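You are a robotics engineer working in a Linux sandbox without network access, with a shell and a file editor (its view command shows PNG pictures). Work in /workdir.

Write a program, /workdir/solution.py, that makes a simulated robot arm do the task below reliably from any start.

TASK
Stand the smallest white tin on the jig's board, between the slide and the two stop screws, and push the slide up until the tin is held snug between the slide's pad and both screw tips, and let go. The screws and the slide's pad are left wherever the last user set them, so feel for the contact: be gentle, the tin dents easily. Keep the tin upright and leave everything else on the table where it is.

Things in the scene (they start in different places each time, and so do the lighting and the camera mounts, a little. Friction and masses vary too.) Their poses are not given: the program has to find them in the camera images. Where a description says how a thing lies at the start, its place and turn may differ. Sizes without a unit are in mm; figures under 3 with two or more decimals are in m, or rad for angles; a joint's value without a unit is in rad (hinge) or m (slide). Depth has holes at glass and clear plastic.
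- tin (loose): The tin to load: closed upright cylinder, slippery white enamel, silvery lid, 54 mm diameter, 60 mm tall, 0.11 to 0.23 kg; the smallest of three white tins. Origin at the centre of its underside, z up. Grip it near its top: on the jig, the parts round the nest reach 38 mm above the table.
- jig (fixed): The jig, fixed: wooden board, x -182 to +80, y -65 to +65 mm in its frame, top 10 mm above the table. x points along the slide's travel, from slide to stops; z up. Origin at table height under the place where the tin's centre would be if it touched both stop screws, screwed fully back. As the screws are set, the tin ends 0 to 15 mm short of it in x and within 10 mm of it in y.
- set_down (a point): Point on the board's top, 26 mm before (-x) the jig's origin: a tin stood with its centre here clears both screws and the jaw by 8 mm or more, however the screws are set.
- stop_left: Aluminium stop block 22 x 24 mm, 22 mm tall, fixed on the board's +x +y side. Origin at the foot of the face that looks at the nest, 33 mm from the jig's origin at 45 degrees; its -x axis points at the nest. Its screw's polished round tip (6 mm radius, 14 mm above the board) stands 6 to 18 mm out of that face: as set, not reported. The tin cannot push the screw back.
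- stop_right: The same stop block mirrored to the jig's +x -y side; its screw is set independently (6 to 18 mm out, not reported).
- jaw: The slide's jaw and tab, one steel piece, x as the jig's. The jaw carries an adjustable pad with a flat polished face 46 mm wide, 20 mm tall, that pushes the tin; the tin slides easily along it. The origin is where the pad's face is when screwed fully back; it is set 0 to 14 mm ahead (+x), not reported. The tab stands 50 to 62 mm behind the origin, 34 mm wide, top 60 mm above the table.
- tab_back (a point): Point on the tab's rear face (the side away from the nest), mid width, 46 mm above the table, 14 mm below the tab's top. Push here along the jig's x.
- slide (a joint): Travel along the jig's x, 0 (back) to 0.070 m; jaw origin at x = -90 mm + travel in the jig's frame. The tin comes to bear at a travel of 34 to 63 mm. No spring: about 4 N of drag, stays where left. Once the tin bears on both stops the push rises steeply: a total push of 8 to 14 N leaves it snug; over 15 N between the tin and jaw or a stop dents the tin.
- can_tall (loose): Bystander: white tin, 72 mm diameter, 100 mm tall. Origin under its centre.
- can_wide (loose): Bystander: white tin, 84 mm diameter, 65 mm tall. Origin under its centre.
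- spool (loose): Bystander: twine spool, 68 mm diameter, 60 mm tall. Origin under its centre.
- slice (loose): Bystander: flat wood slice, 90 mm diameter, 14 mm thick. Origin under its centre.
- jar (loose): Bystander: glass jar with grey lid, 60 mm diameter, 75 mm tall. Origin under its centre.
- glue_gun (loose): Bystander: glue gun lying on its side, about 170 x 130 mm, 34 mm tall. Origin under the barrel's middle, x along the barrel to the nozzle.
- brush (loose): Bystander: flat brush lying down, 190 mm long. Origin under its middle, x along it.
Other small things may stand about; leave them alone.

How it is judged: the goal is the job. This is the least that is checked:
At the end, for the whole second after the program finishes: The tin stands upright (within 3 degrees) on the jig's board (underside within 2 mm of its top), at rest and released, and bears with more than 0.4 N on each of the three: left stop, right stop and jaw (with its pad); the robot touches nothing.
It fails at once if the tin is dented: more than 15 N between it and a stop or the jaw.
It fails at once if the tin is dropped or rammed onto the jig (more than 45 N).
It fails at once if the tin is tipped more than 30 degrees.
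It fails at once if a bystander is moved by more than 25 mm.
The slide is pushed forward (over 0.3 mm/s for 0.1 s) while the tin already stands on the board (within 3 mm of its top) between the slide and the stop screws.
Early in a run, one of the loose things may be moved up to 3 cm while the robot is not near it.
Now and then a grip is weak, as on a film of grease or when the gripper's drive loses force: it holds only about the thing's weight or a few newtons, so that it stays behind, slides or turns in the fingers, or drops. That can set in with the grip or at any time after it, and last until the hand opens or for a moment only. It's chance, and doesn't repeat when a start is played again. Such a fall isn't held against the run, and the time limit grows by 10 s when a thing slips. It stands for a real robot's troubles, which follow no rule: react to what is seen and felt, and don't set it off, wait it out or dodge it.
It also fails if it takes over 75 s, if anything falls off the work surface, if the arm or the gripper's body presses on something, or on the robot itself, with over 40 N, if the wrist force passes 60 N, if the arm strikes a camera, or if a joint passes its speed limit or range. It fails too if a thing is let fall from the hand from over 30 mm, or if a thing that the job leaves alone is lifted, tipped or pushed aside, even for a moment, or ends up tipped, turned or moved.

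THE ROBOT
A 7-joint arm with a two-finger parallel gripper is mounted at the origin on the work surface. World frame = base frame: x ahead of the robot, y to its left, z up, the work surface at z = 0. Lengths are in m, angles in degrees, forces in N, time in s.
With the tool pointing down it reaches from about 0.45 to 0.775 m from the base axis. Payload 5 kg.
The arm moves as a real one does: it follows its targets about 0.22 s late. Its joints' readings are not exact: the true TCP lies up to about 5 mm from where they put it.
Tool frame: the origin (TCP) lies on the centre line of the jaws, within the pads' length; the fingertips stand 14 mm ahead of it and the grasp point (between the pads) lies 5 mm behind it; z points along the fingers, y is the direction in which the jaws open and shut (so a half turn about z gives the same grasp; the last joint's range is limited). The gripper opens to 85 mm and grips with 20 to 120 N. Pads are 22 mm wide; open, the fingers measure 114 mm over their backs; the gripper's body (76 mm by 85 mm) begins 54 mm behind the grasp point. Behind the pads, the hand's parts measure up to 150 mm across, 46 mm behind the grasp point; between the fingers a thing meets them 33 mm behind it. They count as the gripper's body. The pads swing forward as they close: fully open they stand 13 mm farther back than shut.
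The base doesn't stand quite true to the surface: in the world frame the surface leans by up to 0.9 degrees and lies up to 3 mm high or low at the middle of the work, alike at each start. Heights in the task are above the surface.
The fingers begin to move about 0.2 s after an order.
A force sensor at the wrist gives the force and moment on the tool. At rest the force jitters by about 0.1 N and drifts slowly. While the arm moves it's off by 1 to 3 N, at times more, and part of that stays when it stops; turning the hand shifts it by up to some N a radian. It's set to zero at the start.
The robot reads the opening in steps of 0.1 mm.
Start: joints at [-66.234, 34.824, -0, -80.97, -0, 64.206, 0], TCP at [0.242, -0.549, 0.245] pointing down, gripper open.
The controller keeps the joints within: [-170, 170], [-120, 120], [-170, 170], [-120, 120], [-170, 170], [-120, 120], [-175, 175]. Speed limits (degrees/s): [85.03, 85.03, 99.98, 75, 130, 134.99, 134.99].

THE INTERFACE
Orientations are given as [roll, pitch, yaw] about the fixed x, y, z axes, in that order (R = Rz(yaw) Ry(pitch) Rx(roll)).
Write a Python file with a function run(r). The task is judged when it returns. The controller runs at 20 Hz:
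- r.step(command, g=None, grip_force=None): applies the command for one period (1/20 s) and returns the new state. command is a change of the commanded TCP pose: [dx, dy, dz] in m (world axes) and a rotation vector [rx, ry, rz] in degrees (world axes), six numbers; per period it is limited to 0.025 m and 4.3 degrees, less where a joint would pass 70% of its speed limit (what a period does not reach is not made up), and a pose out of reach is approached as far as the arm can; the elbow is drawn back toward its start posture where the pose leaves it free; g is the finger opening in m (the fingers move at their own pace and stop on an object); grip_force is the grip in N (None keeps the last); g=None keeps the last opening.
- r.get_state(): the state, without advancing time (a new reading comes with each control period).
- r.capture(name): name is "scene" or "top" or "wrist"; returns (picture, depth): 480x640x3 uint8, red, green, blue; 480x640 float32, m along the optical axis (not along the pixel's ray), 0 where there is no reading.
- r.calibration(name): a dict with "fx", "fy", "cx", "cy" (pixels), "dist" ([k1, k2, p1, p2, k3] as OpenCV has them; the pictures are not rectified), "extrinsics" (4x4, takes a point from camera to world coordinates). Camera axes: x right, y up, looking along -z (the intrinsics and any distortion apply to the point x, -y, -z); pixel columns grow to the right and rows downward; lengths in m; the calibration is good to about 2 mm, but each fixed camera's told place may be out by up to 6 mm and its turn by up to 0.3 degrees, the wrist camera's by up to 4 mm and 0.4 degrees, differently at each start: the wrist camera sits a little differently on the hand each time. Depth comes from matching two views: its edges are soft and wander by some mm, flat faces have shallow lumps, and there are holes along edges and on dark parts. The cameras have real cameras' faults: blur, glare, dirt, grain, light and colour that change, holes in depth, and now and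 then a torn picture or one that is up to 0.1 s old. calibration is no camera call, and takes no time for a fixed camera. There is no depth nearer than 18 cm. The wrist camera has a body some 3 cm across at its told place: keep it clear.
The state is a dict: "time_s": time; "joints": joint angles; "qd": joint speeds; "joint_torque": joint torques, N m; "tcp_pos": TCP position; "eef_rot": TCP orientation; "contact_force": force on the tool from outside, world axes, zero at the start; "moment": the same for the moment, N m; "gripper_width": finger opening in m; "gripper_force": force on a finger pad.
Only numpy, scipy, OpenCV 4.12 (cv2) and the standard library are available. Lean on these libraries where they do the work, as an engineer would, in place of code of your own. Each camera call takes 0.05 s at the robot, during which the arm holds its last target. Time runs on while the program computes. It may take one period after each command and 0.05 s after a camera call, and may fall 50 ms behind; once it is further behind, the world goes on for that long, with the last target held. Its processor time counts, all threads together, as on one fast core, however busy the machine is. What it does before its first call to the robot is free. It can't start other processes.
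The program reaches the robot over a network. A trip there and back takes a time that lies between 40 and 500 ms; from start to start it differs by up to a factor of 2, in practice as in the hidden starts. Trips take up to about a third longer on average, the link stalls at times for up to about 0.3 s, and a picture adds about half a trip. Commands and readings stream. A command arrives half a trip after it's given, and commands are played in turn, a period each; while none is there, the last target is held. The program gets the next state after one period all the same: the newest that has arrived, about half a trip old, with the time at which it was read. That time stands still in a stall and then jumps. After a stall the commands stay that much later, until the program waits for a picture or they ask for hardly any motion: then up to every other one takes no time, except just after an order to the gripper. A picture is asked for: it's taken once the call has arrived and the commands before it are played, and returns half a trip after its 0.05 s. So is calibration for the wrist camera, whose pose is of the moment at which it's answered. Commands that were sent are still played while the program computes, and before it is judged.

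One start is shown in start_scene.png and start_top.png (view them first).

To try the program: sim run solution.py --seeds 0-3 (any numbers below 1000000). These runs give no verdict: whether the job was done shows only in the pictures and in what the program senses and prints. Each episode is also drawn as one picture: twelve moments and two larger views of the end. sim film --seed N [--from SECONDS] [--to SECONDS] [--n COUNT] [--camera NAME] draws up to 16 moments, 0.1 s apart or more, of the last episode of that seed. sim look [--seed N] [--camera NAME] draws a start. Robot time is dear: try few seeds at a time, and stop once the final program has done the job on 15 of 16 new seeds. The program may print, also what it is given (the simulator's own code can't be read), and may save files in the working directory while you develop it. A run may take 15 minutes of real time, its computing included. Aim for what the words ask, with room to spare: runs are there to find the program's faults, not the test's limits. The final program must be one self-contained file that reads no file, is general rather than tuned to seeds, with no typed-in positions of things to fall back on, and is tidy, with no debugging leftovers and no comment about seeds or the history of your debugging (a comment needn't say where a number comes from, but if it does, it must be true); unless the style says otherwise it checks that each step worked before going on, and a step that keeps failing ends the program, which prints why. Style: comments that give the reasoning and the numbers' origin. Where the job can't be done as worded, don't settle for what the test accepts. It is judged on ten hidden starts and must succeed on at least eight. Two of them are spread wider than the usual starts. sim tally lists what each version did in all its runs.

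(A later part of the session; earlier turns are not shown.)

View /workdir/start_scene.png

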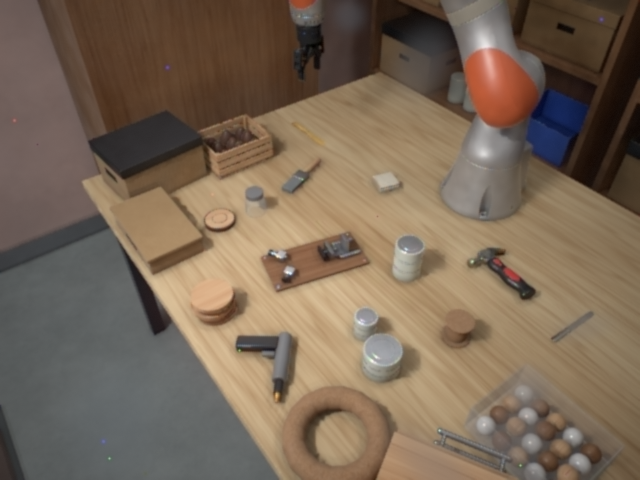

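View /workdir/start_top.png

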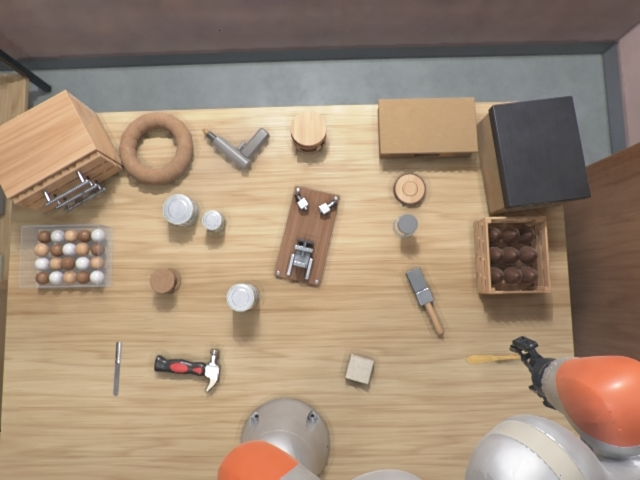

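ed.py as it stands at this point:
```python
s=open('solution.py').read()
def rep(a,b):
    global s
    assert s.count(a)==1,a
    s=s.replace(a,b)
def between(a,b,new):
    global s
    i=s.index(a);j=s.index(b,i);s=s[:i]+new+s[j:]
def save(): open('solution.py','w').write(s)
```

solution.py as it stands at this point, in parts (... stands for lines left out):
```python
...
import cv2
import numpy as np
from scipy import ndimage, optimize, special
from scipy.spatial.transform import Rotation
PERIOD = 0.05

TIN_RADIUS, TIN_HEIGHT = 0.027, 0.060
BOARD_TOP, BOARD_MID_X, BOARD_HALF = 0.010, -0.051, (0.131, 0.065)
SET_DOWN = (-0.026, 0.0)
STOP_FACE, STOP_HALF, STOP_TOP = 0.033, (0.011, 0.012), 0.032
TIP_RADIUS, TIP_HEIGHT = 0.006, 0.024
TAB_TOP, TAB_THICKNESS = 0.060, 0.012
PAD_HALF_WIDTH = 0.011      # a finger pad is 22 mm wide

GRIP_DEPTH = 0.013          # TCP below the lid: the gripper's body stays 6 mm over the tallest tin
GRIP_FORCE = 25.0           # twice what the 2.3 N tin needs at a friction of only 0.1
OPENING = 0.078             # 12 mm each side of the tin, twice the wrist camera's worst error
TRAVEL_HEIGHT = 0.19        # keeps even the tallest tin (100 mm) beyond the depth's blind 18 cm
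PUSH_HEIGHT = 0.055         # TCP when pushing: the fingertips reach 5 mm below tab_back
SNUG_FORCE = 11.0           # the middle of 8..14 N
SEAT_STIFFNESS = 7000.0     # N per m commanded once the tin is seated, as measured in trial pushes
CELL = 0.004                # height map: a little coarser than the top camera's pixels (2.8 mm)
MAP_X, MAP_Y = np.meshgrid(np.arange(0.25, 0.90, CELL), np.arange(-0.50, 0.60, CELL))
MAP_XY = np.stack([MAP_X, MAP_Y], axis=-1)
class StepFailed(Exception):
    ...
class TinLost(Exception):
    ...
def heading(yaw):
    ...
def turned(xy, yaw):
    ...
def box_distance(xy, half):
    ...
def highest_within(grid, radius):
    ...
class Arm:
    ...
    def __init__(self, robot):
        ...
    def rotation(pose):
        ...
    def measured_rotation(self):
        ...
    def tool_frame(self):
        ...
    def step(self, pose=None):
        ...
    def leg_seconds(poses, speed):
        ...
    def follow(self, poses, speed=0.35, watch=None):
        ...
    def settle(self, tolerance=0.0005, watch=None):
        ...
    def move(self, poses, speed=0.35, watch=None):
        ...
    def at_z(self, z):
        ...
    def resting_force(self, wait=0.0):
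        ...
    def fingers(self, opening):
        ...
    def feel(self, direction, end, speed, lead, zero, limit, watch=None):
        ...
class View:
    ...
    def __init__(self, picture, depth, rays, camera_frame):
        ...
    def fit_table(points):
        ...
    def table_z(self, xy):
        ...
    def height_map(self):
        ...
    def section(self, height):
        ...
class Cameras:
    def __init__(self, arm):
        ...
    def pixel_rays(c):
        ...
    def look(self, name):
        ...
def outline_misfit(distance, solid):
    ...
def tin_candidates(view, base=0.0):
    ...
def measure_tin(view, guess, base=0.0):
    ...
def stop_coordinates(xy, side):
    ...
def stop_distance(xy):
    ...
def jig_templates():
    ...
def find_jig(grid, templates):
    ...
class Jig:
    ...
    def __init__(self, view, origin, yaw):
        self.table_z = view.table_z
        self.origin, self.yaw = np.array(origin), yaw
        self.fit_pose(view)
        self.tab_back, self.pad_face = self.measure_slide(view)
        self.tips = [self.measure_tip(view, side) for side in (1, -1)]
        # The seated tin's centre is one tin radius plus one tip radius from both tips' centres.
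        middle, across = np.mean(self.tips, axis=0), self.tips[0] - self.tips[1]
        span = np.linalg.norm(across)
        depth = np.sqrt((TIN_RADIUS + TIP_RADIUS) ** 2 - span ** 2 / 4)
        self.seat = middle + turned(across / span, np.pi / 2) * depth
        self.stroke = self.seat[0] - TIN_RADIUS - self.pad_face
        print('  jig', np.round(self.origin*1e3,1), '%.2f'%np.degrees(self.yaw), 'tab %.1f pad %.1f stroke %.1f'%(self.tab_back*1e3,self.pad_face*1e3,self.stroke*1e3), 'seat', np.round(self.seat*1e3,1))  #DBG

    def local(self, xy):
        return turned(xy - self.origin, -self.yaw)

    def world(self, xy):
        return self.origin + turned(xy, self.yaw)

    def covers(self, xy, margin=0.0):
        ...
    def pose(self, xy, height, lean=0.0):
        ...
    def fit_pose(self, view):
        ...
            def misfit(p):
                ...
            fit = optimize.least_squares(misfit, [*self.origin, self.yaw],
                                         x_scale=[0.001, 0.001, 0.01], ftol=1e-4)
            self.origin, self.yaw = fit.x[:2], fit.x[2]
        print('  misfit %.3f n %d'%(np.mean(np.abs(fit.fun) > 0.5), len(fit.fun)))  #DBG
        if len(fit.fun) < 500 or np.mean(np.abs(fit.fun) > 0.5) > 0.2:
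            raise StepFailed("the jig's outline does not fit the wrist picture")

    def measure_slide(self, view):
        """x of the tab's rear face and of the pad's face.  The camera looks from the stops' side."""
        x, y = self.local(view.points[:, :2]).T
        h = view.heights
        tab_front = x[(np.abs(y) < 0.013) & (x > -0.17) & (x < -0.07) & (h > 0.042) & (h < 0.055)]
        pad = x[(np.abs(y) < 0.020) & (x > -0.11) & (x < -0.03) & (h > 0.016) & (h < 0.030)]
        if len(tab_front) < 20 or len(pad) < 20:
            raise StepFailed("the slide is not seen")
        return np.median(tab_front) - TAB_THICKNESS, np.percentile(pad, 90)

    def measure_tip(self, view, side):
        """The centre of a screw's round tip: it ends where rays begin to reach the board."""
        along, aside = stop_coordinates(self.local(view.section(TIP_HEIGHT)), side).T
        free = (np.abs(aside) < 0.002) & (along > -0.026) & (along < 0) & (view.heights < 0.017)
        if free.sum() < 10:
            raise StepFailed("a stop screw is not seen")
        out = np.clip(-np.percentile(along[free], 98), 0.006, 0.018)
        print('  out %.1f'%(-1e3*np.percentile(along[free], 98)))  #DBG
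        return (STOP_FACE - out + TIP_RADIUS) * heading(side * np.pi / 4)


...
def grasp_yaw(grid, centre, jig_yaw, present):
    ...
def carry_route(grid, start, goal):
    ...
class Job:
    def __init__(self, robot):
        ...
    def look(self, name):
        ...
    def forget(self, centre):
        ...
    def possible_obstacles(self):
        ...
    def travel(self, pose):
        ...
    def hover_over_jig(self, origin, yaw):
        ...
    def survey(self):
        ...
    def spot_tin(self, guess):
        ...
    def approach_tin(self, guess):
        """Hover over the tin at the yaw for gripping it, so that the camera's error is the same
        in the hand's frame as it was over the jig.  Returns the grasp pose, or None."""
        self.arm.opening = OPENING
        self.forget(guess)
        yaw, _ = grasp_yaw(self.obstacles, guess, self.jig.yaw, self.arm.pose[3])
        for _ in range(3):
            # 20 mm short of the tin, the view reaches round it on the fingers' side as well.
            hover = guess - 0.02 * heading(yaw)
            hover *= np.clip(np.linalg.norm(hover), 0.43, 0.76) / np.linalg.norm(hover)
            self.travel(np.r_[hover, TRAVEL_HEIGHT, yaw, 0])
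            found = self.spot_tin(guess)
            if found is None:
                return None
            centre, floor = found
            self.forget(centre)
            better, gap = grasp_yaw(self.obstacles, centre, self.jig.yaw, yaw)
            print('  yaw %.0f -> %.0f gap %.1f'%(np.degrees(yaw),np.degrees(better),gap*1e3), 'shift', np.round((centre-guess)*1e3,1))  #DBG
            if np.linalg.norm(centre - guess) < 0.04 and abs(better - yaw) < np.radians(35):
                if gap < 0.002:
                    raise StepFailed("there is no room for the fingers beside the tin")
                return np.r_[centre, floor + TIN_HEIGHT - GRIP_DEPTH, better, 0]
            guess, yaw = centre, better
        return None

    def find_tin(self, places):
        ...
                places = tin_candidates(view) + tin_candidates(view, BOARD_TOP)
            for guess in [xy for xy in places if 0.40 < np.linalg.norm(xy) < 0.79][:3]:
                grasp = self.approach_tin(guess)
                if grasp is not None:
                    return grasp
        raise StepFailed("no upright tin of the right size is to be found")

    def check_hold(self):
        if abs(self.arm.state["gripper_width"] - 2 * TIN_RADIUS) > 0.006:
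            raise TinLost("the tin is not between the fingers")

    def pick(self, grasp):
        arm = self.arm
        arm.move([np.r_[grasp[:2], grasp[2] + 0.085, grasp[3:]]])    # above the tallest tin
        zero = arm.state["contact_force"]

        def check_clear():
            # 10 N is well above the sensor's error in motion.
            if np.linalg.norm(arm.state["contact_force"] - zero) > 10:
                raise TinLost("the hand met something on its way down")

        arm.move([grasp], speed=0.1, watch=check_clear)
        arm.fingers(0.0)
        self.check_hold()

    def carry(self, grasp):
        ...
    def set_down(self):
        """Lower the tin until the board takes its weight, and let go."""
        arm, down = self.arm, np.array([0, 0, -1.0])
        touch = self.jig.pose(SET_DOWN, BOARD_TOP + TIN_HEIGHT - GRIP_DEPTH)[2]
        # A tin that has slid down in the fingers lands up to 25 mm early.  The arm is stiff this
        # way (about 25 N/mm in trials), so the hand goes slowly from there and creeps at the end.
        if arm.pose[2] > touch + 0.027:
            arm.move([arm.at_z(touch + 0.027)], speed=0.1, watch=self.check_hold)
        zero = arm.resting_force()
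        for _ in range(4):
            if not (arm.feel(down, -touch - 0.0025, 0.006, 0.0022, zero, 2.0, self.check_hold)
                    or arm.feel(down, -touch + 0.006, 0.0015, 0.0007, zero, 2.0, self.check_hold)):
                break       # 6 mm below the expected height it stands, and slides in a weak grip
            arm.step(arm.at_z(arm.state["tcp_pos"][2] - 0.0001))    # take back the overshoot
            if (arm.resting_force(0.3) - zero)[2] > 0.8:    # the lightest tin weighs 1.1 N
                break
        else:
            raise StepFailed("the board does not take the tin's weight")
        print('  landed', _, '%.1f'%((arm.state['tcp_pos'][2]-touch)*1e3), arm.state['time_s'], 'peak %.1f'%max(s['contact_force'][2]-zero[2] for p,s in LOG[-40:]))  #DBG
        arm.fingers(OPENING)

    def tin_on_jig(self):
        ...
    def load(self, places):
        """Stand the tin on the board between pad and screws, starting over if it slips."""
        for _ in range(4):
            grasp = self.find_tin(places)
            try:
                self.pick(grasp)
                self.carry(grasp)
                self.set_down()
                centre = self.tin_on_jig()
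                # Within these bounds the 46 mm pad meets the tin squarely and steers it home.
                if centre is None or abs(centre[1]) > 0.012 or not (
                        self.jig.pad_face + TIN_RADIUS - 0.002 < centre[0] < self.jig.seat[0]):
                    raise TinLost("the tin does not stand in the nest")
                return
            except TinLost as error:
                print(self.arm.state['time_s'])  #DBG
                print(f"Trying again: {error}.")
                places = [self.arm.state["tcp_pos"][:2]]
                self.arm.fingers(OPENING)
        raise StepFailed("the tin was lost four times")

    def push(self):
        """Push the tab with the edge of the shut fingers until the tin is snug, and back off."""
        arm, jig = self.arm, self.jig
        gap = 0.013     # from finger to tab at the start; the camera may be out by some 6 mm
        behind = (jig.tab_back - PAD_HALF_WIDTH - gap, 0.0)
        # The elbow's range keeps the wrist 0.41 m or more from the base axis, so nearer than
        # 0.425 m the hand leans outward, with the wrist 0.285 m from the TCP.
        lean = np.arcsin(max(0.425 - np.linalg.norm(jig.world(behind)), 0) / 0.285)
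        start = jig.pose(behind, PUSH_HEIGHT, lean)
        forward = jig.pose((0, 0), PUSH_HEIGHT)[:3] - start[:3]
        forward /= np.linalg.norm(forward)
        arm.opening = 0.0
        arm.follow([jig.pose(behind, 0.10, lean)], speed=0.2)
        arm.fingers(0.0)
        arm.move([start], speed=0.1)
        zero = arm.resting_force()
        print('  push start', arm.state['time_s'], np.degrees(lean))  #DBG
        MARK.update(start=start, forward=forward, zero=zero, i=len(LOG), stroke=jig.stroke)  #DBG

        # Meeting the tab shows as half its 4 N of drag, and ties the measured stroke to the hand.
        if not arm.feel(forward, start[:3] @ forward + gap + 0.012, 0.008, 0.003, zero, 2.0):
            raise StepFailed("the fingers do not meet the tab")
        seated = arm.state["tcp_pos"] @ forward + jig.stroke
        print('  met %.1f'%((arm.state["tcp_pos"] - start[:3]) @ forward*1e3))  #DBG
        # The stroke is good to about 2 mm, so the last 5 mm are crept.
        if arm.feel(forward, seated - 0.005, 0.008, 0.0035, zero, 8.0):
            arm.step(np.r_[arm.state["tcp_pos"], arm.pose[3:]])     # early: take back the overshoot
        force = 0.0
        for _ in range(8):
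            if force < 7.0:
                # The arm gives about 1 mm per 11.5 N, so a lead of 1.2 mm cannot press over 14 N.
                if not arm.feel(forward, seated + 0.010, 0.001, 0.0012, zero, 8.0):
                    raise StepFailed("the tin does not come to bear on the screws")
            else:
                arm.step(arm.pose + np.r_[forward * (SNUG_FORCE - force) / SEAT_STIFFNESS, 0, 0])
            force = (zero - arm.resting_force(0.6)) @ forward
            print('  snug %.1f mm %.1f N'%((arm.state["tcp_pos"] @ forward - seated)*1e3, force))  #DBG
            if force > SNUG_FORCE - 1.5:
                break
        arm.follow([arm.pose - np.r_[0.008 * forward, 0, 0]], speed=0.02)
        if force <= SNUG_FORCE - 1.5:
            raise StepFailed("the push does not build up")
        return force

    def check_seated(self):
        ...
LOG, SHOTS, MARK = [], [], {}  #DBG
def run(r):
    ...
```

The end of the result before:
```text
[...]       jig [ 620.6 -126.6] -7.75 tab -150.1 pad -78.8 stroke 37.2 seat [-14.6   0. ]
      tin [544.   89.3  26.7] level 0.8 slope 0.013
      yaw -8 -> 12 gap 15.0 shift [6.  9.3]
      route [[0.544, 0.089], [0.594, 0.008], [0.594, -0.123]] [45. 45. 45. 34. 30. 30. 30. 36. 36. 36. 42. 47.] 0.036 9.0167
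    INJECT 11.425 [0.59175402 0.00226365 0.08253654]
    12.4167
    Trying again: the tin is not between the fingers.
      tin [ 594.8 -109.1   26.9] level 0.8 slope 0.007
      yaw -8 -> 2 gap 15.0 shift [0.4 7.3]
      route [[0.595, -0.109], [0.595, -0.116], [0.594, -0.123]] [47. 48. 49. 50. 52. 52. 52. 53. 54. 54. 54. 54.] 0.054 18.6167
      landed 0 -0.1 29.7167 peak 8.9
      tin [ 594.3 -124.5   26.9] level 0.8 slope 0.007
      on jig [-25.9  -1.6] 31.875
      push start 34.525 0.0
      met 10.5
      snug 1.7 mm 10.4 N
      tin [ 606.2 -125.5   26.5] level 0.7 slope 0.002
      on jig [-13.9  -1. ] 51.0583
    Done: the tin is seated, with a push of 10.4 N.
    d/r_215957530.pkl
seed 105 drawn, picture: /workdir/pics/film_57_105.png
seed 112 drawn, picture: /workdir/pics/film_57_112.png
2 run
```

```bash
cd /workdir; python3 - <<'E'
from ed import *
rep('''        self.stroke = self.seat[0] - TIN_RADIUS - self.pad_face
''','')
rep('''    def local(self, xy):''','''    @property
    def stroke(self):
        """How far the slide has to go until the tin is seated."""
        return self.seat[0] - TIN_RADIUS - self.pad_face

    def local(self, xy):''')
rep("        self.tab_back, self.pad_face = self.measure_slide(view)\n","        self.tab_back, self.pad_face = self.measure_tab(view), self.measure_pad(view)\n")
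between("    def measure_slide","    def measure_tip",'''    def slide_points(self, view, x_range, half_width, height_range):
        """The x of the points in a box on the jig's centre line."""
        x, y = self.local(view.points[:, :2]).T
        inside = ((x > x_range[0]) & (x < x_range[1]) & (np.abs(y) < half_width)
                  & (view.heights > height_range[0]) & (view.heights < height_range[1]))
        if inside.sum() < 20:
            raise StepFailed("the slide is not seen")
        return x[inside]

    def measure_tab(self, view):
        """The x of the tab's rear face.  The camera sees its front, above the jaw's 38 mm."""
        front = self.slide_points(view, (-0.17, -0.09), 0.013, (0.042, 0.055))
        return np.median(front) - TAB_THICKNESS

    def measure_pad(self, view):
        """The x of the pad's face: the slide's foremost points, short of the depth's stray ones."""
        return np.percentile(self.slide_points(view, (-0.11, -0.03), 0.020, (0.016, 0.030)), 90)

    def follow_slide(self, view):
        """Allow for a slide that has been moved since it was measured."""
        moved = self.measure_tab(view) - self.tab_back
        print('  moved %.1f'%(moved*1e3))  #DBG
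        self.tab_back, self.pad_face = self.tab_back + moved, self.pad_face + moved

''')
rep("TAB_TOP, TAB_THICKNESS = 0.060, 0.012","TAB_THICKNESS = 0.012")
rep("        for _ in range(4):\n            grasp = self.find_tin","        for attempt in range(4):\n            grasp = self.find_tin")
rep('''                    raise TinLost("the tin does not stand in the nest")
''','''                    raise TinLost("the tin does not stand in the nest")
                if attempt:     # a falling tin may have knocked the slide
                    self.jig.follow_slide(self.look("wrist"))
''')
rep("""                return np.r_[centre, floor""","""                return np.r_[centre, floor""")
rep('''    def check_hold(self):
''','''    def check_hold(self):
        """The fingers keep closing, so they shut as soon as the tin has left them."""
''')
rep('''    def pick(self, grasp):
''','''    def pick(self, grasp):
        """Come straight down round the tin and grip it."""
''')
rep("""        for _ in range(4):
            if not (arm.feel(down""","""        # The limit of 2 N is well above the sensor's error in slow motion (about 0.5 N in trials).
        for _ in range(4):
            if not (arm.feel(down""")
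rep("The stroke is good to about 2 mm, so the last 5 mm are crept.","In trials the tin was snug 1 to 3 mm beyond this estimate; creeping starts 5 mm before.")
save()
import re
open('dbg.py','w').write(s)
t=''.join(l for l in s.splitlines(True) if '#DBG' not in l)
t=re.sub(r'\n{4,}','\n\n\n',t)
open('solution.py','w').write(t)
E
cat solution.py; awk 'length>100' solution.py | wc -l
(cat dbg.py; sed 's/COND/np.hypot(*d[:2])>.07/; s/STEPS/8/' inj.txt; cat <<'E'

def run(r):
    f=Faulty(r); a=r.capture('top')[0]; _run(f)
    arm=Arm(r); arm.move([np.r_[.242,-.549,.245,np.radians(-66),0]]); b=r.capture('top')[0]
    import time; cv2.imwrite('d/ba_%d.png'%time.time_ns(), np.hstack([a,b,cv2.absdiff(a,b)*2])[100:380,:,::-1])
E
) > injB.py; sim run injB.py --seeds 111,1,2 | grep -vE "misfit|  out "
python3 -c "
import cv2,glob,numpy as np
cv2.imwrite('a.png',np.vstack([cv2.imread(f) for f in sorted(glob.glob('d/ba_*'))]))"
```

View /workdir/a.png

```text
"""Load the smallest white tin into the jig and push the slide up until the tin is snug.

The top camera finds the jig and the tin roughly; the wrist camera measures them from close by.
The tin is carried low, set down by feel, and the slide is pushed with the shut fingers.  Vision
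only tells where the push must slow down: the wrist force tells when it is done.

Lengths are in m, forces in N, angles in rad.  A "height" is above the table, a "z" is a world
coordinate.  Sizes of the tin, the jig and the hand are those of the task description.
"""
import cv2
import numpy as np
from scipy import ndimage, optimize, special
from scipy.spatial.transform import Rotation

PERIOD = 0.05

TIN_RADIUS, TIN_HEIGHT = 0.027, 0.060
BOARD_TOP, BOARD_MID_X, BOARD_HALF = 0.010, -0.051, (0.131, 0.065)
SET_DOWN = (-0.026, 0.0)
STOP_FACE, STOP_HALF, STOP_TOP = 0.033, (0.011, 0.012), 0.032
TIP_RADIUS, TIP_HEIGHT = 0.006, 0.024
TAB_TOP, TAB_THICKNESS = 0.060, 0.012
PAD_HALF_WIDTH = 0.011      # a finger pad is 22 mm wide

GRIP_DEPTH = 0.013          # TCP below the lid: the gripper's body stays 6 mm over the tallest tin
GRIP_FORCE = 25.0           # twice what the 2.3 N tin needs at a friction of only 0.1
OPENING = 0.078             # 12 mm each side of the tin, twice the wrist camera's worst error
TRAVEL_HEIGHT = 0.19        # keeps even the tallest tin (100 mm) beyond the depth's blind 18 cm
PUSH_HEIGHT = 0.055         # TCP when pushing: the fingertips reach 5 mm below tab_back
SNUG_FORCE = 11.0           # the middle of 8..14 N
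SEAT_STIFFNESS = 7000.0     # N per m commanded once the tin is seated, as measured in trial pushes

CELL = 0.004                # height map: a little coarser than the top camera's pixels (2.8 mm)
MAP_X, MAP_Y = np.meshgrid(np.arange(0.25, 0.90, CELL), np.arange(-0.50, 0.60, CELL))
MAP_XY = np.stack([MAP_X, MAP_Y], axis=-1)


class StepFailed(Exception):
    """A step went wrong in a way that trying again does not cure."""


class TinLost(Exception):
    """The tin is not where it should be: look for it and pick it up again."""


def heading(yaw):
    return np.array([np.cos(yaw), np.sin(yaw)])


def turned(xy, yaw):
    """Plane points, turned about the origin."""
    c, s = np.cos(yaw), np.sin(yaw)
    return np.asarray(xy) @ np.array([[c, s], [-s, c]])


def box_distance(xy, half):
    """Signed distance of plane points from a centred rectangle, negative inside."""
    q = np.abs(xy) - half
    return np.linalg.norm(np.maximum(q, 0), axis=-1) + np.minimum(q.max(axis=-1), 0)


def highest_within(grid, radius):
    size = 2 * round(radius / CELL) + 1
    return cv2.dilate(grid, cv2.getStructuringElement(cv2.MORPH_ELLIPSE, (size, size)))


# ---------------------------------------------------------------------------------- the arm

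class Arm:
    """Keeps the commanded pose (x, y, z, yaw, lean).  At lean 0 the tool points straight down;
    a positive lean moves the wrist toward the tool's x axis."""

    def __init__(self, robot):
        self.robot = robot
        self.state = robot.get_state()
        self.pose = np.r_[self.state["tcp_pos"], np.radians(self.state["eef_rot"][2]), 0.0]
        self.home = self.pose.copy()
        self.opening = None

    @staticmethod
    def rotation(pose):
        return Rotation.from_euler("xyz", [np.pi, pose[4], pose[3]])

    def measured_rotation(self):
        return Rotation.from_euler("xyz", self.state["eef_rot"], degrees=True)

    def tool_frame(self):
        frame = np.eye(4)
        frame[:3, :3], frame[:3, 3] = self.measured_rotation().as_matrix(), self.state["tcp_pos"]
        return frame

    def step(self, pose=None):
        pose = self.pose if pose is None else np.array(pose, float)
        turn = (self.rotation(pose) * self.rotation(self.pose).inv()).as_rotvec(degrees=True)
        self.state = self.robot.step(np.r_[pose[:3] - self.pose[:3], turn],
                                     g=self.opening, grip_force=GRIP_FORCE)
        self.pose = pose

    @staticmethod
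    def leg_seconds(poses, speed):
        """The time that each short leg of a path needs.  The controller drops what goes beyond 70%
        of a joint's speed limit or 86 deg/s of turn, so joints keep to 60% and turns to 75 deg/s.
        The link lengths are a KUKA iiwa 14's; they reproduce the given start pose."""
        x, y, z, yaw, lean = poses.T
        azimuth, reach, rise = np.arctan2(y, x), np.hypot(x, y), z + 0.285 - 0.36
        elbow = np.arccos(np.clip((reach**2 + rise**2 - 0.42**2 - 0.40**2) / (2 * 0.42 * 0.40), -1, 1))
        shoulder = np.arctan2(reach, rise) - elbow / 2
        angles = np.c_[azimuth, shoulder, elbow, shoulder + elbow, azimuth - yaw, yaw, lean]
        turning = np.abs(np.diff(angles, axis=0)) / np.radians([51, 51, 45, 81, 81, 75, 30])
        moving = np.linalg.norm(np.diff(poses[:, :3], axis=0), axis=1) / speed
        return np.maximum(turning.max(axis=1), moving)

    def follow(self, poses, speed=0.35, watch=None):
        """Run through the poses in straight legs, with a soft start and stop."""
        corners = np.vstack([self.pose, poses])
        poses = np.vstack([np.linspace(a, b, 12) for a, b in zip(corners, corners[1:])])
        knots = np.r_[0, np.cumsum(self.leg_seconds(poses, speed) + 1e-9)]
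        rate = np.convolve(np.ones(int(knots[-1] / PERIOD) + 1), np.ones(8))    # ramps of 0.4 s
        for t in knots[-1] * np.cumsum(rate) / rate.sum():
            self.step([np.interp(t, knots, column) for column in poses.T])
            if watch:
                watch()

    def settle(self, tolerance=0.0005, watch=None):
        """Wait until the arm is at the commanded pose.  If it comes to rest elsewhere, part of a
        command was dropped, so the rest is sent once more."""
        for _ in range(2):
            for _ in range(40):     # 2 s: beyond the lag, the longest trip and a stall together
                self.step()
                if watch:
                    watch()
                offset = np.linalg.norm(self.state["tcp_pos"] - self.pose[:3])
                twist = (self.measured_rotation() * self.rotation(self.pose).inv()).magnitude()
                if offset < tolerance and twist < 0.003:
                    return
            target = self.pose
            _, lean, yaw = self.measured_rotation().as_euler("xyz")
            self.pose = np.r_[self.state["tcp_pos"], yaw, lean]
            self.follow([target], speed=0.1)
        raise StepFailed("the arm does not reach its target")

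    def move(self, poses, speed=0.35, watch=None):
        self.follow(poses, speed, watch)
        self.settle(watch=watch)

    def at_z(self, z):
        return np.r_[self.pose[:2], z, self.pose[3:]]

    def resting_force(self, wait=0.0):
        """The mean wrist force over 0.2 s, after a wait by the robot's clock (the link may stall).
        Contacts are felt against such a fresh zero, as the sensor keeps an error from each move."""
        begin, readings = self.state["time_s"] + wait, []
        while self.state["time_s"] < begin + 0.2 or not readings:
            self.step()
            if self.state["time_s"] > begin:
                readings.append(self.state["contact_force"])
        return np.mean(readings, axis=0)

    def fingers(self, opening):
        """Order an opening and wait until the fingers have moved and stand still again."""
        self.opening = opening
        first, history = self.state["gripper_width"], []
        for _ in range(50):
            self.step()
            width, now = self.state["gripper_width"], self.state["time_s"]
            history.append((now, width))
            earlier = [w for t, w in history if t <= now - 0.15]    # by the clock: the link stalls
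            if abs(width - opening) < 0.001 or (
                    earlier and abs(width - earlier[-1]) < 0.0003 and abs(width - first) > 0.003):
                break
        return width

    def feel(self, direction, end, speed, lead, zero, limit, watch=None):
        """Advance until the force against the motion reaches the limit (True) or the command
        reaches `end`, a coordinate along the direction (False).

        Force readings come late, so the command never runs more than `lead` ahead of the position
        that was read with the newest force.  That bounds the overshoot however slow the link is.
        """
        held = 0
        while (zero - self.state["contact_force"]) @ direction < limit:
            sent, done = self.pose[:3] @ direction, self.state["tcp_pos"] @ direction
            if sent > end - 1e-6:
                return False
            advance = np.clip(min(done + lead, end) - sent, 0, speed * PERIOD)
            held = held + 1 if advance < 0.1 * speed * PERIOD else 0
            if held > 30:       # 1.5 s is no stall of the link: something stops the hand
                break
            self.step(self.pose + np.r_[advance * direction, 0, 0])
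            if watch:
                watch()
        return True


# ------------------------------------------------------------------------------ the cameras

class View:
    """One picture as world points with their heights above the table seen in that picture."""

    def __init__(self, picture, depth, rays, camera_frame):
        # The median closes single-pixel holes and removes speckle.
        depth = cv2.medianBlur(depth, 3)
        valid = depth > 0
        self.eye = camera_frame[:3, 3]
        points = (rays[valid] * depth[valid, None]) @ camera_frame[:3, :3].T + self.eye
        on_map = ((points[:, 0] > MAP_X.min()) & (points[:, 0] < MAP_X.max())
                  & (points[:, 1] > MAP_Y.min()) & (points[:, 1] < MAP_Y.max()))
        self.points, self.colours = points[on_map], picture[valid][on_map]
        self.plane = self.fit_table(self.points[::23])
        self.heights = self.points[:, 2] - self.table_z(self.points[:, :2])

    @staticmethod
    def fit_table(points):
        """The table's plane z = a x + b y + c, by consensus among nearly level planes (RANSAC).
        Points below a plane count against it, so that the jig's board cannot win."""
        points = points[np.abs(points[:, 2]) < 0.03]
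        if len(points) < 200:
            raise StepFailed("the camera sees no table")
        rows, z = np.c_[points[:, :2], np.ones(len(points))], points[:, 2]
        triples = np.random.default_rng(0).integers(len(points), size=(200, 3))
        planes = (np.linalg.pinv(rows[triples]) @ z[triples, None])[..., 0]
        above = z[::4] - planes @ rows[::4].T
        votes = (np.abs(above) < 0.002).sum(axis=1) - 3 * (above < -0.005).sum(axis=1)
        votes[np.hypot(planes[:, 0], planes[:, 1]) > 0.035] = -len(points) * 3      # over 2 degrees
        plane = planes[np.argmax(votes)]
        for _ in range(3):
            near = np.abs(z - rows @ plane) < 0.003
            plane = np.linalg.lstsq(rows[near], z[near], rcond=None)[0]
        return plane

    def table_z(self, xy):
        return np.asarray(xy) @ self.plane[:2] + self.plane[2]

    def height_map(self):
        """The greatest height in each map cell, NaN where nothing was seen."""
        column, row = np.rint((self.points[:, :2] - MAP_XY[0, 0]) / CELL).astype(int).T
        grid = np.full(MAP_X.shape, -np.inf)
        np.maximum.at(grid, (row, column), self.heights)
        return np.where(np.isfinite(grid), grid, np.nan).astype(np.float32)

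    def section(self, height):
        """Where each pixel's ray crosses the given height.  An outline at that height is found
        from which rays end there and which pass by; holes in the depth just have no vote."""
        eye_height = self.eye[2] - self.table_z(self.eye[:2])
        share = (eye_height - height) / (eye_height - self.heights)
        return self.eye[:2] + (self.points[:, :2] - self.eye[:2]) * share[:, None]


class Cameras:
    def __init__(self, arm):
        self.arm = arm
        top, wrist = arm.robot.calibration("top"), arm.robot.calibration("wrist")
        self.rays = {"top": self.pixel_rays(top), "wrist": self.pixel_rays(wrist)}
        self.top_frame = top["extrinsics"]
        # The mount is rigid, so one calibration call, at rest, serves for all wrist pictures.
        self.mount = np.linalg.inv(arm.tool_frame()) @ wrist["extrinsics"]

    @staticmethod
    def pixel_rays(c):
        matrix = np.array([[c["fx"], 0, c["cx"]], [0, c["fy"], c["cy"]], [0, 0, 1]])
        pixels = np.dstack(np.meshgrid(np.arange(640.0), np.arange(480.0))).reshape(-1, 1, 2)
        x, y = cv2.undistortPoints(pixels, matrix, np.asarray(c["dist"])).reshape(-1, 2).T
        return np.c_[x, -y, -np.ones_like(x)].reshape(480, 640, 3)

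    def look(self, name):
        picture, depth = self.arm.robot.capture(name)
        self.arm.step()
        frame = self.top_frame if name == "top" else self.arm.tool_frame() @ self.mount
        return View(picture, depth, self.rays[name], frame)


def outline_misfit(distance, solid):
    """Per ray: how far a shape (signed distances, edge blurred by 0.7 mm) is from what was seen."""
    return special.expit(-distance / 0.0007) - solid


# ---------------------------------------------------------------------------------- the tin

def tin_candidates(view, base=0.0):
    """Places that look like the tin's lid, best first, for a tin standing `base` high.

    A disc just inside the lid should lie at the lid's height, and a ring just outside should not.
    The ring rules out the spool (68 mm) and the wide tin (84 mm), which are about as tall.
    """
    grid = view.height_map()
    lid = np.float32(np.abs(grid - base - TIN_HEIGHT) < 0.009)
    radius = np.hypot(*np.mgrid[-10:11, -10:11]) * CELL
    disc, ring = radius < 0.023, (radius > 0.030) & (radius < 0.036)
    # Glare leaves holes in a lid's depth, so the disc is judged mainly by the part that is seen.
    seen = cv2.filter2D(np.float32(np.isfinite(grid)), -1, disc / disc.sum())
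    score = (cv2.filter2D(lid, -1, disc / disc.sum()) / (0.8 * seen + 0.2)
             - 1.5 * cv2.filter2D(lid, -1, ring / ring.sum()))
    peaks = (score == ndimage.maximum_filter(score, size=13)) & (score > 0.4)
    ranked = []
    for xy, value in zip(MAP_XY[peaks], score[peaks]):
        on_lid = np.linalg.norm(view.points[:, :2] - xy, axis=1) < 0.023
        colour = np.median(view.colours[on_lid], axis=0)
        ranked.append((value - np.ptp(colour) / max(colour.max(), 1), xy))  # a lid has no colour
    places = []
    for _, xy in sorted(ranked, key=lambda item: -item[0]):
        if all(np.linalg.norm(xy - other) > TIN_RADIUS for other in places):
            places.append(xy)
    return places


def measure_tin(view, guess, base=0.0):
    """The centre of the upright tin near the guess in a wrist view, or None if that isn't it."""
    xy = view.section(base + TIN_HEIGHT)
    near = np.linalg.norm(xy - guess, axis=1) < 0.040
    xy, rise = xy[near], view.heights[near] - base - TIN_HEIGHT
    solid = rise > -0.005
    if solid.sum() < 500:
        return None
    fit = optimize.least_squares(
< truncated lines 315-533 >
...first if it is low."""
        clear = 0.15    # the fingertips pass 35 mm over the tallest tin
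        rise = [self.arm.at_z(clear)] if self.arm.pose[2] < clear else []
        self.arm.move(rise + [pose])

    def hover_over_jig(self, origin, yaw):
        """From here the wrist camera sees the stops and, above the open fingers, the tab."""
        self.arm.opening = OPENING
        self.travel(np.r_[origin - 0.075 * heading(yaw), TRAVEL_HEIGHT, yaw, 0])

    def survey(self):
        """Find and measure the jig; returns the places where the tin may be."""
        for _ in range(3):
            view = self.look("top")
            rough, places = find_jig(self.obstacles, self.templates), tin_candidates(view)
            if rough and places:
                break
        else:
            raise StepFailed("the top camera does not find the jig and the tin")
        self.hover_over_jig(*rough)
        # A torn picture or a hole in the depth spoils one measurement, so two must agree.
        readings, trouble = [], "the measurements of the jig do not agree"
        for _ in range(5):
            try:
                jig = Jig(self.look("wrist"), *rough)
            except StepFailed as error:
                trouble = str(error)
                continue
            for other in readings:
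                if (np.linalg.norm(jig.origin - other.origin) < 0.0015
                        and abs(jig.stroke - other.stroke) < 0.0015
                        and abs(jig.tab_back - other.tab_back) < 0.0015):
                    self.jig = min(jig, other, key=lambda j: j.stroke)      # expect contact early
                    return places
            readings.append(jig)
            rough = jig.origin, jig.yaw
        raise StepFailed(trouble)

    def spot_tin(self, guess):
        """The upright tin nearest the guess in the wrist camera's view, on the table or on the
        board, as (centre, z of its underside); None if two pictures show none."""
        for _ in range(2):
            view = self.look("wrist")
            for centre in sorted(tin_candidates(view) + tin_candidates(view, BOARD_TOP),
                                 key=lambda xy: np.linalg.norm(xy - guess)):
                base = BOARD_TOP if self.jig.covers(centre) else 0.0
                centre = measure_tin(view, centre, base)
                if centre is not None:
                    return centre, view.table_z(centre) + base
        return None

    def approach_tin(self, guess):
        """Hover over the tin at the yaw for gripping it, so that the camera's error is the same
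        in the hand's frame as it was over the jig.  Returns the grasp pose, or None."""
        self.arm.opening = OPENING
        self.forget(guess)
        yaw, _ = grasp_yaw(self.obstacles, guess, self.jig.yaw, self.arm.pose[3])
        for _ in range(3):
            # 20 mm short of the tin, the view reaches round it on the fingers' side as well.
            hover = guess - 0.02 * heading(yaw)
            hover *= np.clip(np.linalg.norm(hover), 0.43, 0.76) / np.linalg.norm(hover)
            self.travel(np.r_[hover, TRAVEL_HEIGHT, yaw, 0])
            found = self.spot_tin(guess)
            if found is None:
                return None
            centre, floor = found
            self.forget(centre)
            better, gap = grasp_yaw(self.obstacles, centre, self.jig.yaw, yaw)
            if np.linalg.norm(centre - guess) < 0.04 and abs(better - yaw) < np.radians(35):
                if gap < 0.002:
                    raise StepFailed("there is no room for the fingers beside the tin")
                return np.r_[centre, floor + TIN_HEIGHT - GRIP_DEPTH, better, 0]
            guess, yaw = centre, better
        return None

    def find_tin(self, places):
        """Try the given places, then a fresh top view with the arm out of its way."""
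        for again in (False, True):
            if again:
                self.travel(self.arm.home)
                view = self.look("top")
                places = tin_candidates(view) + tin_candidates(view, BOARD_TOP)
            for guess in [xy for xy in places if 0.40 < np.linalg.norm(xy) < 0.79][:3]:
                grasp = self.approach_tin(guess)
                if grasp is not None:
                    return grasp
        raise StepFailed("no upright tin of the right size is to be found")

    def check_hold(self):
        if abs(self.arm.state["gripper_width"] - 2 * TIN_RADIUS) > 0.006:
            raise TinLost("the tin is not between the fingers")

    def pick(self, grasp):
        arm = self.arm
        arm.move([np.r_[grasp[:2], grasp[2] + 0.085, grasp[3:]]])    # above the tallest tin
        zero = arm.state["contact_force"]

        def check_clear():
            # 10 N is well above the sensor's error in motion.
            if np.linalg.norm(arm.state["contact_force"] - zero) > 10:
                raise TinLost("the hand met something on its way down")

        arm.move([grasp], speed=0.1, watch=check_clear)
        arm.fingers(0.0)
        self.check_hold()

    def carry(self, grasp):
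        """Lift the tin and bring it over the set-down point."""
        arm, jig = self.arm, self.jig
        xy, heights = carry_route(self.possible_obstacles(), grasp[:2], jig.world(SET_DOWN))
        z = jig.table_z(xy) + heights + TIN_HEIGHT - GRIP_DEPTH
        # A lift of 38 mm takes the fingertips clear of a tin that stays behind, so that the loss
        # shows in the opening before the hand moves sideways.
        arm.move([arm.at_z(max(z[0], grasp[2] + 0.038))], speed=0.1, watch=self.check_hold)
        yaws = np.linspace(grasp[3], jig.yaw, len(xy))
        route = np.c_[xy, z, yaws, np.zeros(len(xy))]
        arm.move(route, speed=0.18, watch=self.check_hold)

    def set_down(self):
        """Lower the tin until the board takes its weight, and let go."""
        arm, down = self.arm, np.array([0, 0, -1.0])
        touch = self.jig.pose(SET_DOWN, BOARD_TOP + TIN_HEIGHT - GRIP_DEPTH)[2]
        # A tin that has slid down in the fingers lands up to 25 mm early.  The arm is stiff this
        # way (about 25 N/mm in trials), so the hand goes slowly from there and creeps at the end.
        if arm.pose[2] > touch + 0.027:
            arm.move([arm.at_z(touch + 0.027)], speed=0.1, watch=self.check_hold)
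        zero = arm.resting_force()
        for _ in range(4):
            if not (arm.feel(down, -touch - 0.0025, 0.006, 0.0022, zero, 2.0, self.check_hold)
                    or arm.feel(down, -touch + 0.006, 0.0015, 0.0007, zero, 2.0, self.check_hold)):
                break       # 6 mm below the expected height it stands, and slides in a weak grip
            arm.step(arm.at_z(arm.state["tcp_pos"][2] - 0.0001))    # take back the overshoot
            if (arm.resting_force(0.3) - zero)[2] > 0.8:    # the lightest tin weighs 1.1 N
                break
        else:
            raise StepFailed("the board does not take the tin's weight")
        arm.fingers(OPENING)

    def tin_on_jig(self):
        """The tin's centre in the jig's frame, seen from where the jig was measured, or None."""
        self.hover_over_jig(self.jig.origin, self.jig.yaw)
        found = self.spot_tin(self.jig.world(SET_DOWN))
        return None if found is None else self.jig.local(found[0])

    def load(self, places):
        """Stand the tin on the board between pad and screws, starting over if it slips."""
        for _ in range(4):
            grasp = self.find_tin(places)
            try:
                self.pick(grasp)
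                self.carry(grasp)
                self.set_down()
                centre = self.tin_on_jig()
                # Within these bounds the 46 mm pad meets the tin squarely and steers it home.
                if centre is None or abs(centre[1]) > 0.012 or not (
                        self.jig.pad_face + TIN_RADIUS - 0.002 < centre[0] < self.jig.seat[0]):
                    raise TinLost("the tin does not stand in the nest")
                return
            except TinLost as error:
                print(f"Trying again: {error}.")
                places = [self.arm.state["tcp_pos"][:2]]
                self.arm.fingers(OPENING)
        raise StepFailed("the tin was lost four times")

    def push(self):
        """Push the tab with the edge of the shut fingers until the tin is snug, and back off."""
        arm, jig = self.arm, self.jig
        gap = 0.013     # from finger to tab at the start; the camera may be out by some 6 mm
        behind = (jig.tab_back - PAD_HALF_WIDTH - gap, 0.0)
        # The elbow's range keeps the wrist 0.41 m or more from the base axis, so nearer than
        # 0.425 m the hand leans outward, with the wrist 0.285 m from the TCP.
        lean = np.arcsin(max(0.425 - np.linalg.norm(jig.world(behind)), 0) / 0.285)
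        start = jig.pose(behind, PUSH_HEIGHT, lean)
        forward = jig.pose((0, 0), PUSH_HEIGHT)[:3] - start[:3]
        forward /= np.linalg.norm(forward)
        arm.opening = 0.0
        arm.follow([jig.pose(behind, 0.10, lean)], speed=0.2)
        arm.fingers(0.0)
        arm.move([start], speed=0.1)
        zero = arm.resting_force()

        # Meeting the tab shows as half its 4 N of drag, and ties the measured stroke to the hand.
        if not arm.feel(forward, start[:3] @ forward + gap + 0.012, 0.008, 0.003, zero, 2.0):
            raise StepFailed("the fingers do not meet the tab")
        seated = arm.state["tcp_pos"] @ forward + jig.stroke
        # The stroke is good to about 2 mm, so the last 5 mm are crept.
        if arm.feel(forward, seated - 0.005, 0.008, 0.0035, zero, 8.0):
            arm.step(np.r_[arm.state["tcp_pos"], arm.pose[3:]])     # early: take back the overshoot
        force = 0.0
        for _ in range(8):
            if force < 7.0:
                # The arm gives about 1 mm per 11.5 N, so a lead of 1.2 mm cannot press over 14 N.
                if not arm.feel(forward, seated + 0.010, 0.001, 0.0012, zero, 8.0):
                    raise StepFailed("the tin does not come to bear on the screws")
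            else:
                arm.step(arm.pose + np.r_[forward * (SNUG_FORCE - force) / SEAT_STIFFNESS, 0, 0])
            force = (zero - arm.resting_force(0.6)) @ forward
            if force > SNUG_FORCE - 1.5:
                break
        arm.follow([arm.pose - np.r_[0.008 * forward, 0, 0]], speed=0.02)
        if force <= SNUG_FORCE - 1.5:
            raise StepFailed("the push does not build up")
        return force

    def check_seated(self):
        centre = self.tin_on_jig()
        if centre is None or np.linalg.norm(centre - self.jig.seat) > 0.004:
            raise StepFailed("after the push the tin is not seen against both screws")


def run(r):
    try:
        job = Job(r)
        job.load(job.survey())
        force = job.push()
        job.check_seated()
        print(f"Done: the tin is seated, with a push of {force:.1f} N.")
    except StepFailed as error:
        print(f"Stopped: {error}.")
5
seed 111: ran (56.87 s, 0.98 s of it while the program computed)
  peaks (forces smoothed over 0.04 s; joint_speed as a share of its limit): {'wrist_N': 19.43, 'joint_speed': 0.37}
  printed:
      jig [ 645.2 -104.8] 5.49 tab -145.2 pad -79.1 stroke 41.8 seat [-10.3   4.4]
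      jig [ 645.1 -104.9] 5.54 tab -145.1 pad -79.1 stroke 41.6 seat [-10.6   4. ]
      tin [544.7  87.5  27.2] level 1.0 slope 0.004
      yaw 6 -> 6 gap 15.0 shift [-21.3  15.5]
      route [[0.545, 0.088], [0.582, 0.04], [0.619, -0.107]] [78. 71. 61. 52. 43. 32. 30. 30. 36. 37. 37. 52.] 0.036 9.9
    INJECT 12.7 [0.58622074 0.02014789 0.08166519]
    13.5417
    Trying again: the tin is not between the fingers.
      tin [603.5 -74.1  27. ] level 1.0 slope 0.007
      yaw 6 -> 6 gap 15.0 shift [-13.3  23.7]
      route [[0.604, -0.074], [0.611, -0.066], [0.619, -0.107]] [30. 32. 34. 36. 36. 36. 36. 36. 36. 36. 36. 36.] 0.036 19.7
      landed 0 -0.3 29.55 peak 9.9
      tin [ 619.2 -106.3   27.3] level 1.1 slope 0.003
      on jig [-26.    1.1] 31.8417
      push start 34.5667 0.0
      met 13.5
      snug 1.8 mm 10.8 N
      tin [ 634.8 -102.4   26.9] level 1.1 slope 0.006
      on jig [-10.1   3.4] 52.4667
    Done: the tin is seated, with a push of 10.8 N.
    d/r_216083978.pkl
seed 1: ran (54.86 s, 0.84 s of it while the program computed)
  peaks (forces smoothed over 0.04 s; joint_speed as a share of its limit): {'wrist_N': 11.25, 'joint_speed': 0.53}
  printed:
      jig [567.   -2.1] 15.29 tab -143.1 pad -72.1 stroke 40.0 seat [-5.1 -3.3]
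      jig [567.   -2.1] 15.31 tab -143.5 pad -72.1 stroke 39.8 seat [-5.3 -3.6]
      tin [549.5 163.7  26.7] level 0.8 slope 0.005
      yaw -45 -> -15 gap 11.3 shift [ 31.5 -12.3]
      route [[0.549, 0.164], [0.521, 0.127], [0.542, -0.009]] [45. 45. 45. 47. 45. 44. 44. 33. 36. 54. 58. 57.] 0.036 10.0083
    INJECT 12.2583 [0.526437   0.0966726  0.08819144]
    13.0583
    Trying again: the tin is not between the fingers.
      tin [518.   16.3  26.8] level 0.7 slope 0.006
      yaw 15 -> 35 gap 15.0 shift [-23.2  20.8]
      route [[0.518, 0.016], [0.53, 0.029], [0.542, -0.009]] [32. 35. 36. 36. 36. 36. 36. 36. 36. 36. 36. 36.] 0.036 18.9833
      landed 0 0.0 28.4833 peak 10.9
      tin [539.   -5.8  26.7] level 0.8 slope 0.005
      on jig [-27.9   3.8] 30.5417
      push start 33.0917 3.4180110004868687
      met 13.5
      snug 2.2 mm 10.0 N
      tin [563.6  -6.9  26.8] level 0.8 slope 0.003
      on jig [-4.5 -3.7] 50.6917
    Done: the tin is seated, with a push of 10.0 N.
    d/r_216084634.pkl
seed 2: ran (61.39 s, 0.98 s of it while the program computed)
  peaks (forces smoothed over 0.04 s; joint_speed as a share of its limit): {'wrist_N': 35.84, 'joint_speed': 0.4}
  printed:
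      jig [620.1 -72.2] 12.83 tab -148.3 pad -81.7 stroke 44.8 seat [-9.9 -7. ]
      jig [620.  -72.4] 12.81 tab -148.5 pad -81.5 stroke 44.8 seat [-9.7 -6.8]
      tin [554.7  83.4  27.3] level 0.9 slope 0.005
      yaw 3 -> 3 gap 15.0 shift [8.7 7.4]
      route [[0.555, 0.083], [0.55, 0.028], [0.595, -0.078]] [53. 59. 59. 59. 59. 59. 52. 36. 36. 38. 57. 44.] 0.036 9.9
    INJECT 12.4083 [0.55791326 0.01130187 0.08891341]
    13.3
    Trying again: the tin is not between the fingers.
      tin [591.5 -88.   27. ] level 1.0 slope 0.004
      yaw 13 -> 43 gap 11.6 shift [ -2.6 -11.1]
      route [[0.592, -0.088], [0.593, -0.083], [0.595, -0.078]] [34. 35. 36. 36. 36. 36. 36. 36. 36. 36. 36. 36.] 0.036 20.1667
      landed 0 -0.1 31.7667 peak 9.8
      tin [594.6 -78.1  27.3] level 1.0 slope 0.006
      on jig [-26.1   0. ] 34.15
      push start 36.85 0.0
      met 15.9
      snug 1.8 mm 10.9 N
      tin [612.5 -81.2  27. ] level 1.0 slope 0.002
      on jig [-9.3 -7. ] 57.075
    Done: the tin is seated, with a push of 10.9 N.
    d/r_216096674.pkl
seed 1 drawn, picture: /workdir/pics/film_60_1.png
seed 2 drawn, picture: /workdir/pics/film_60_2.png
seed 111 drawn, picture: /workdir/pics/film_60_111.png
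3 run
```

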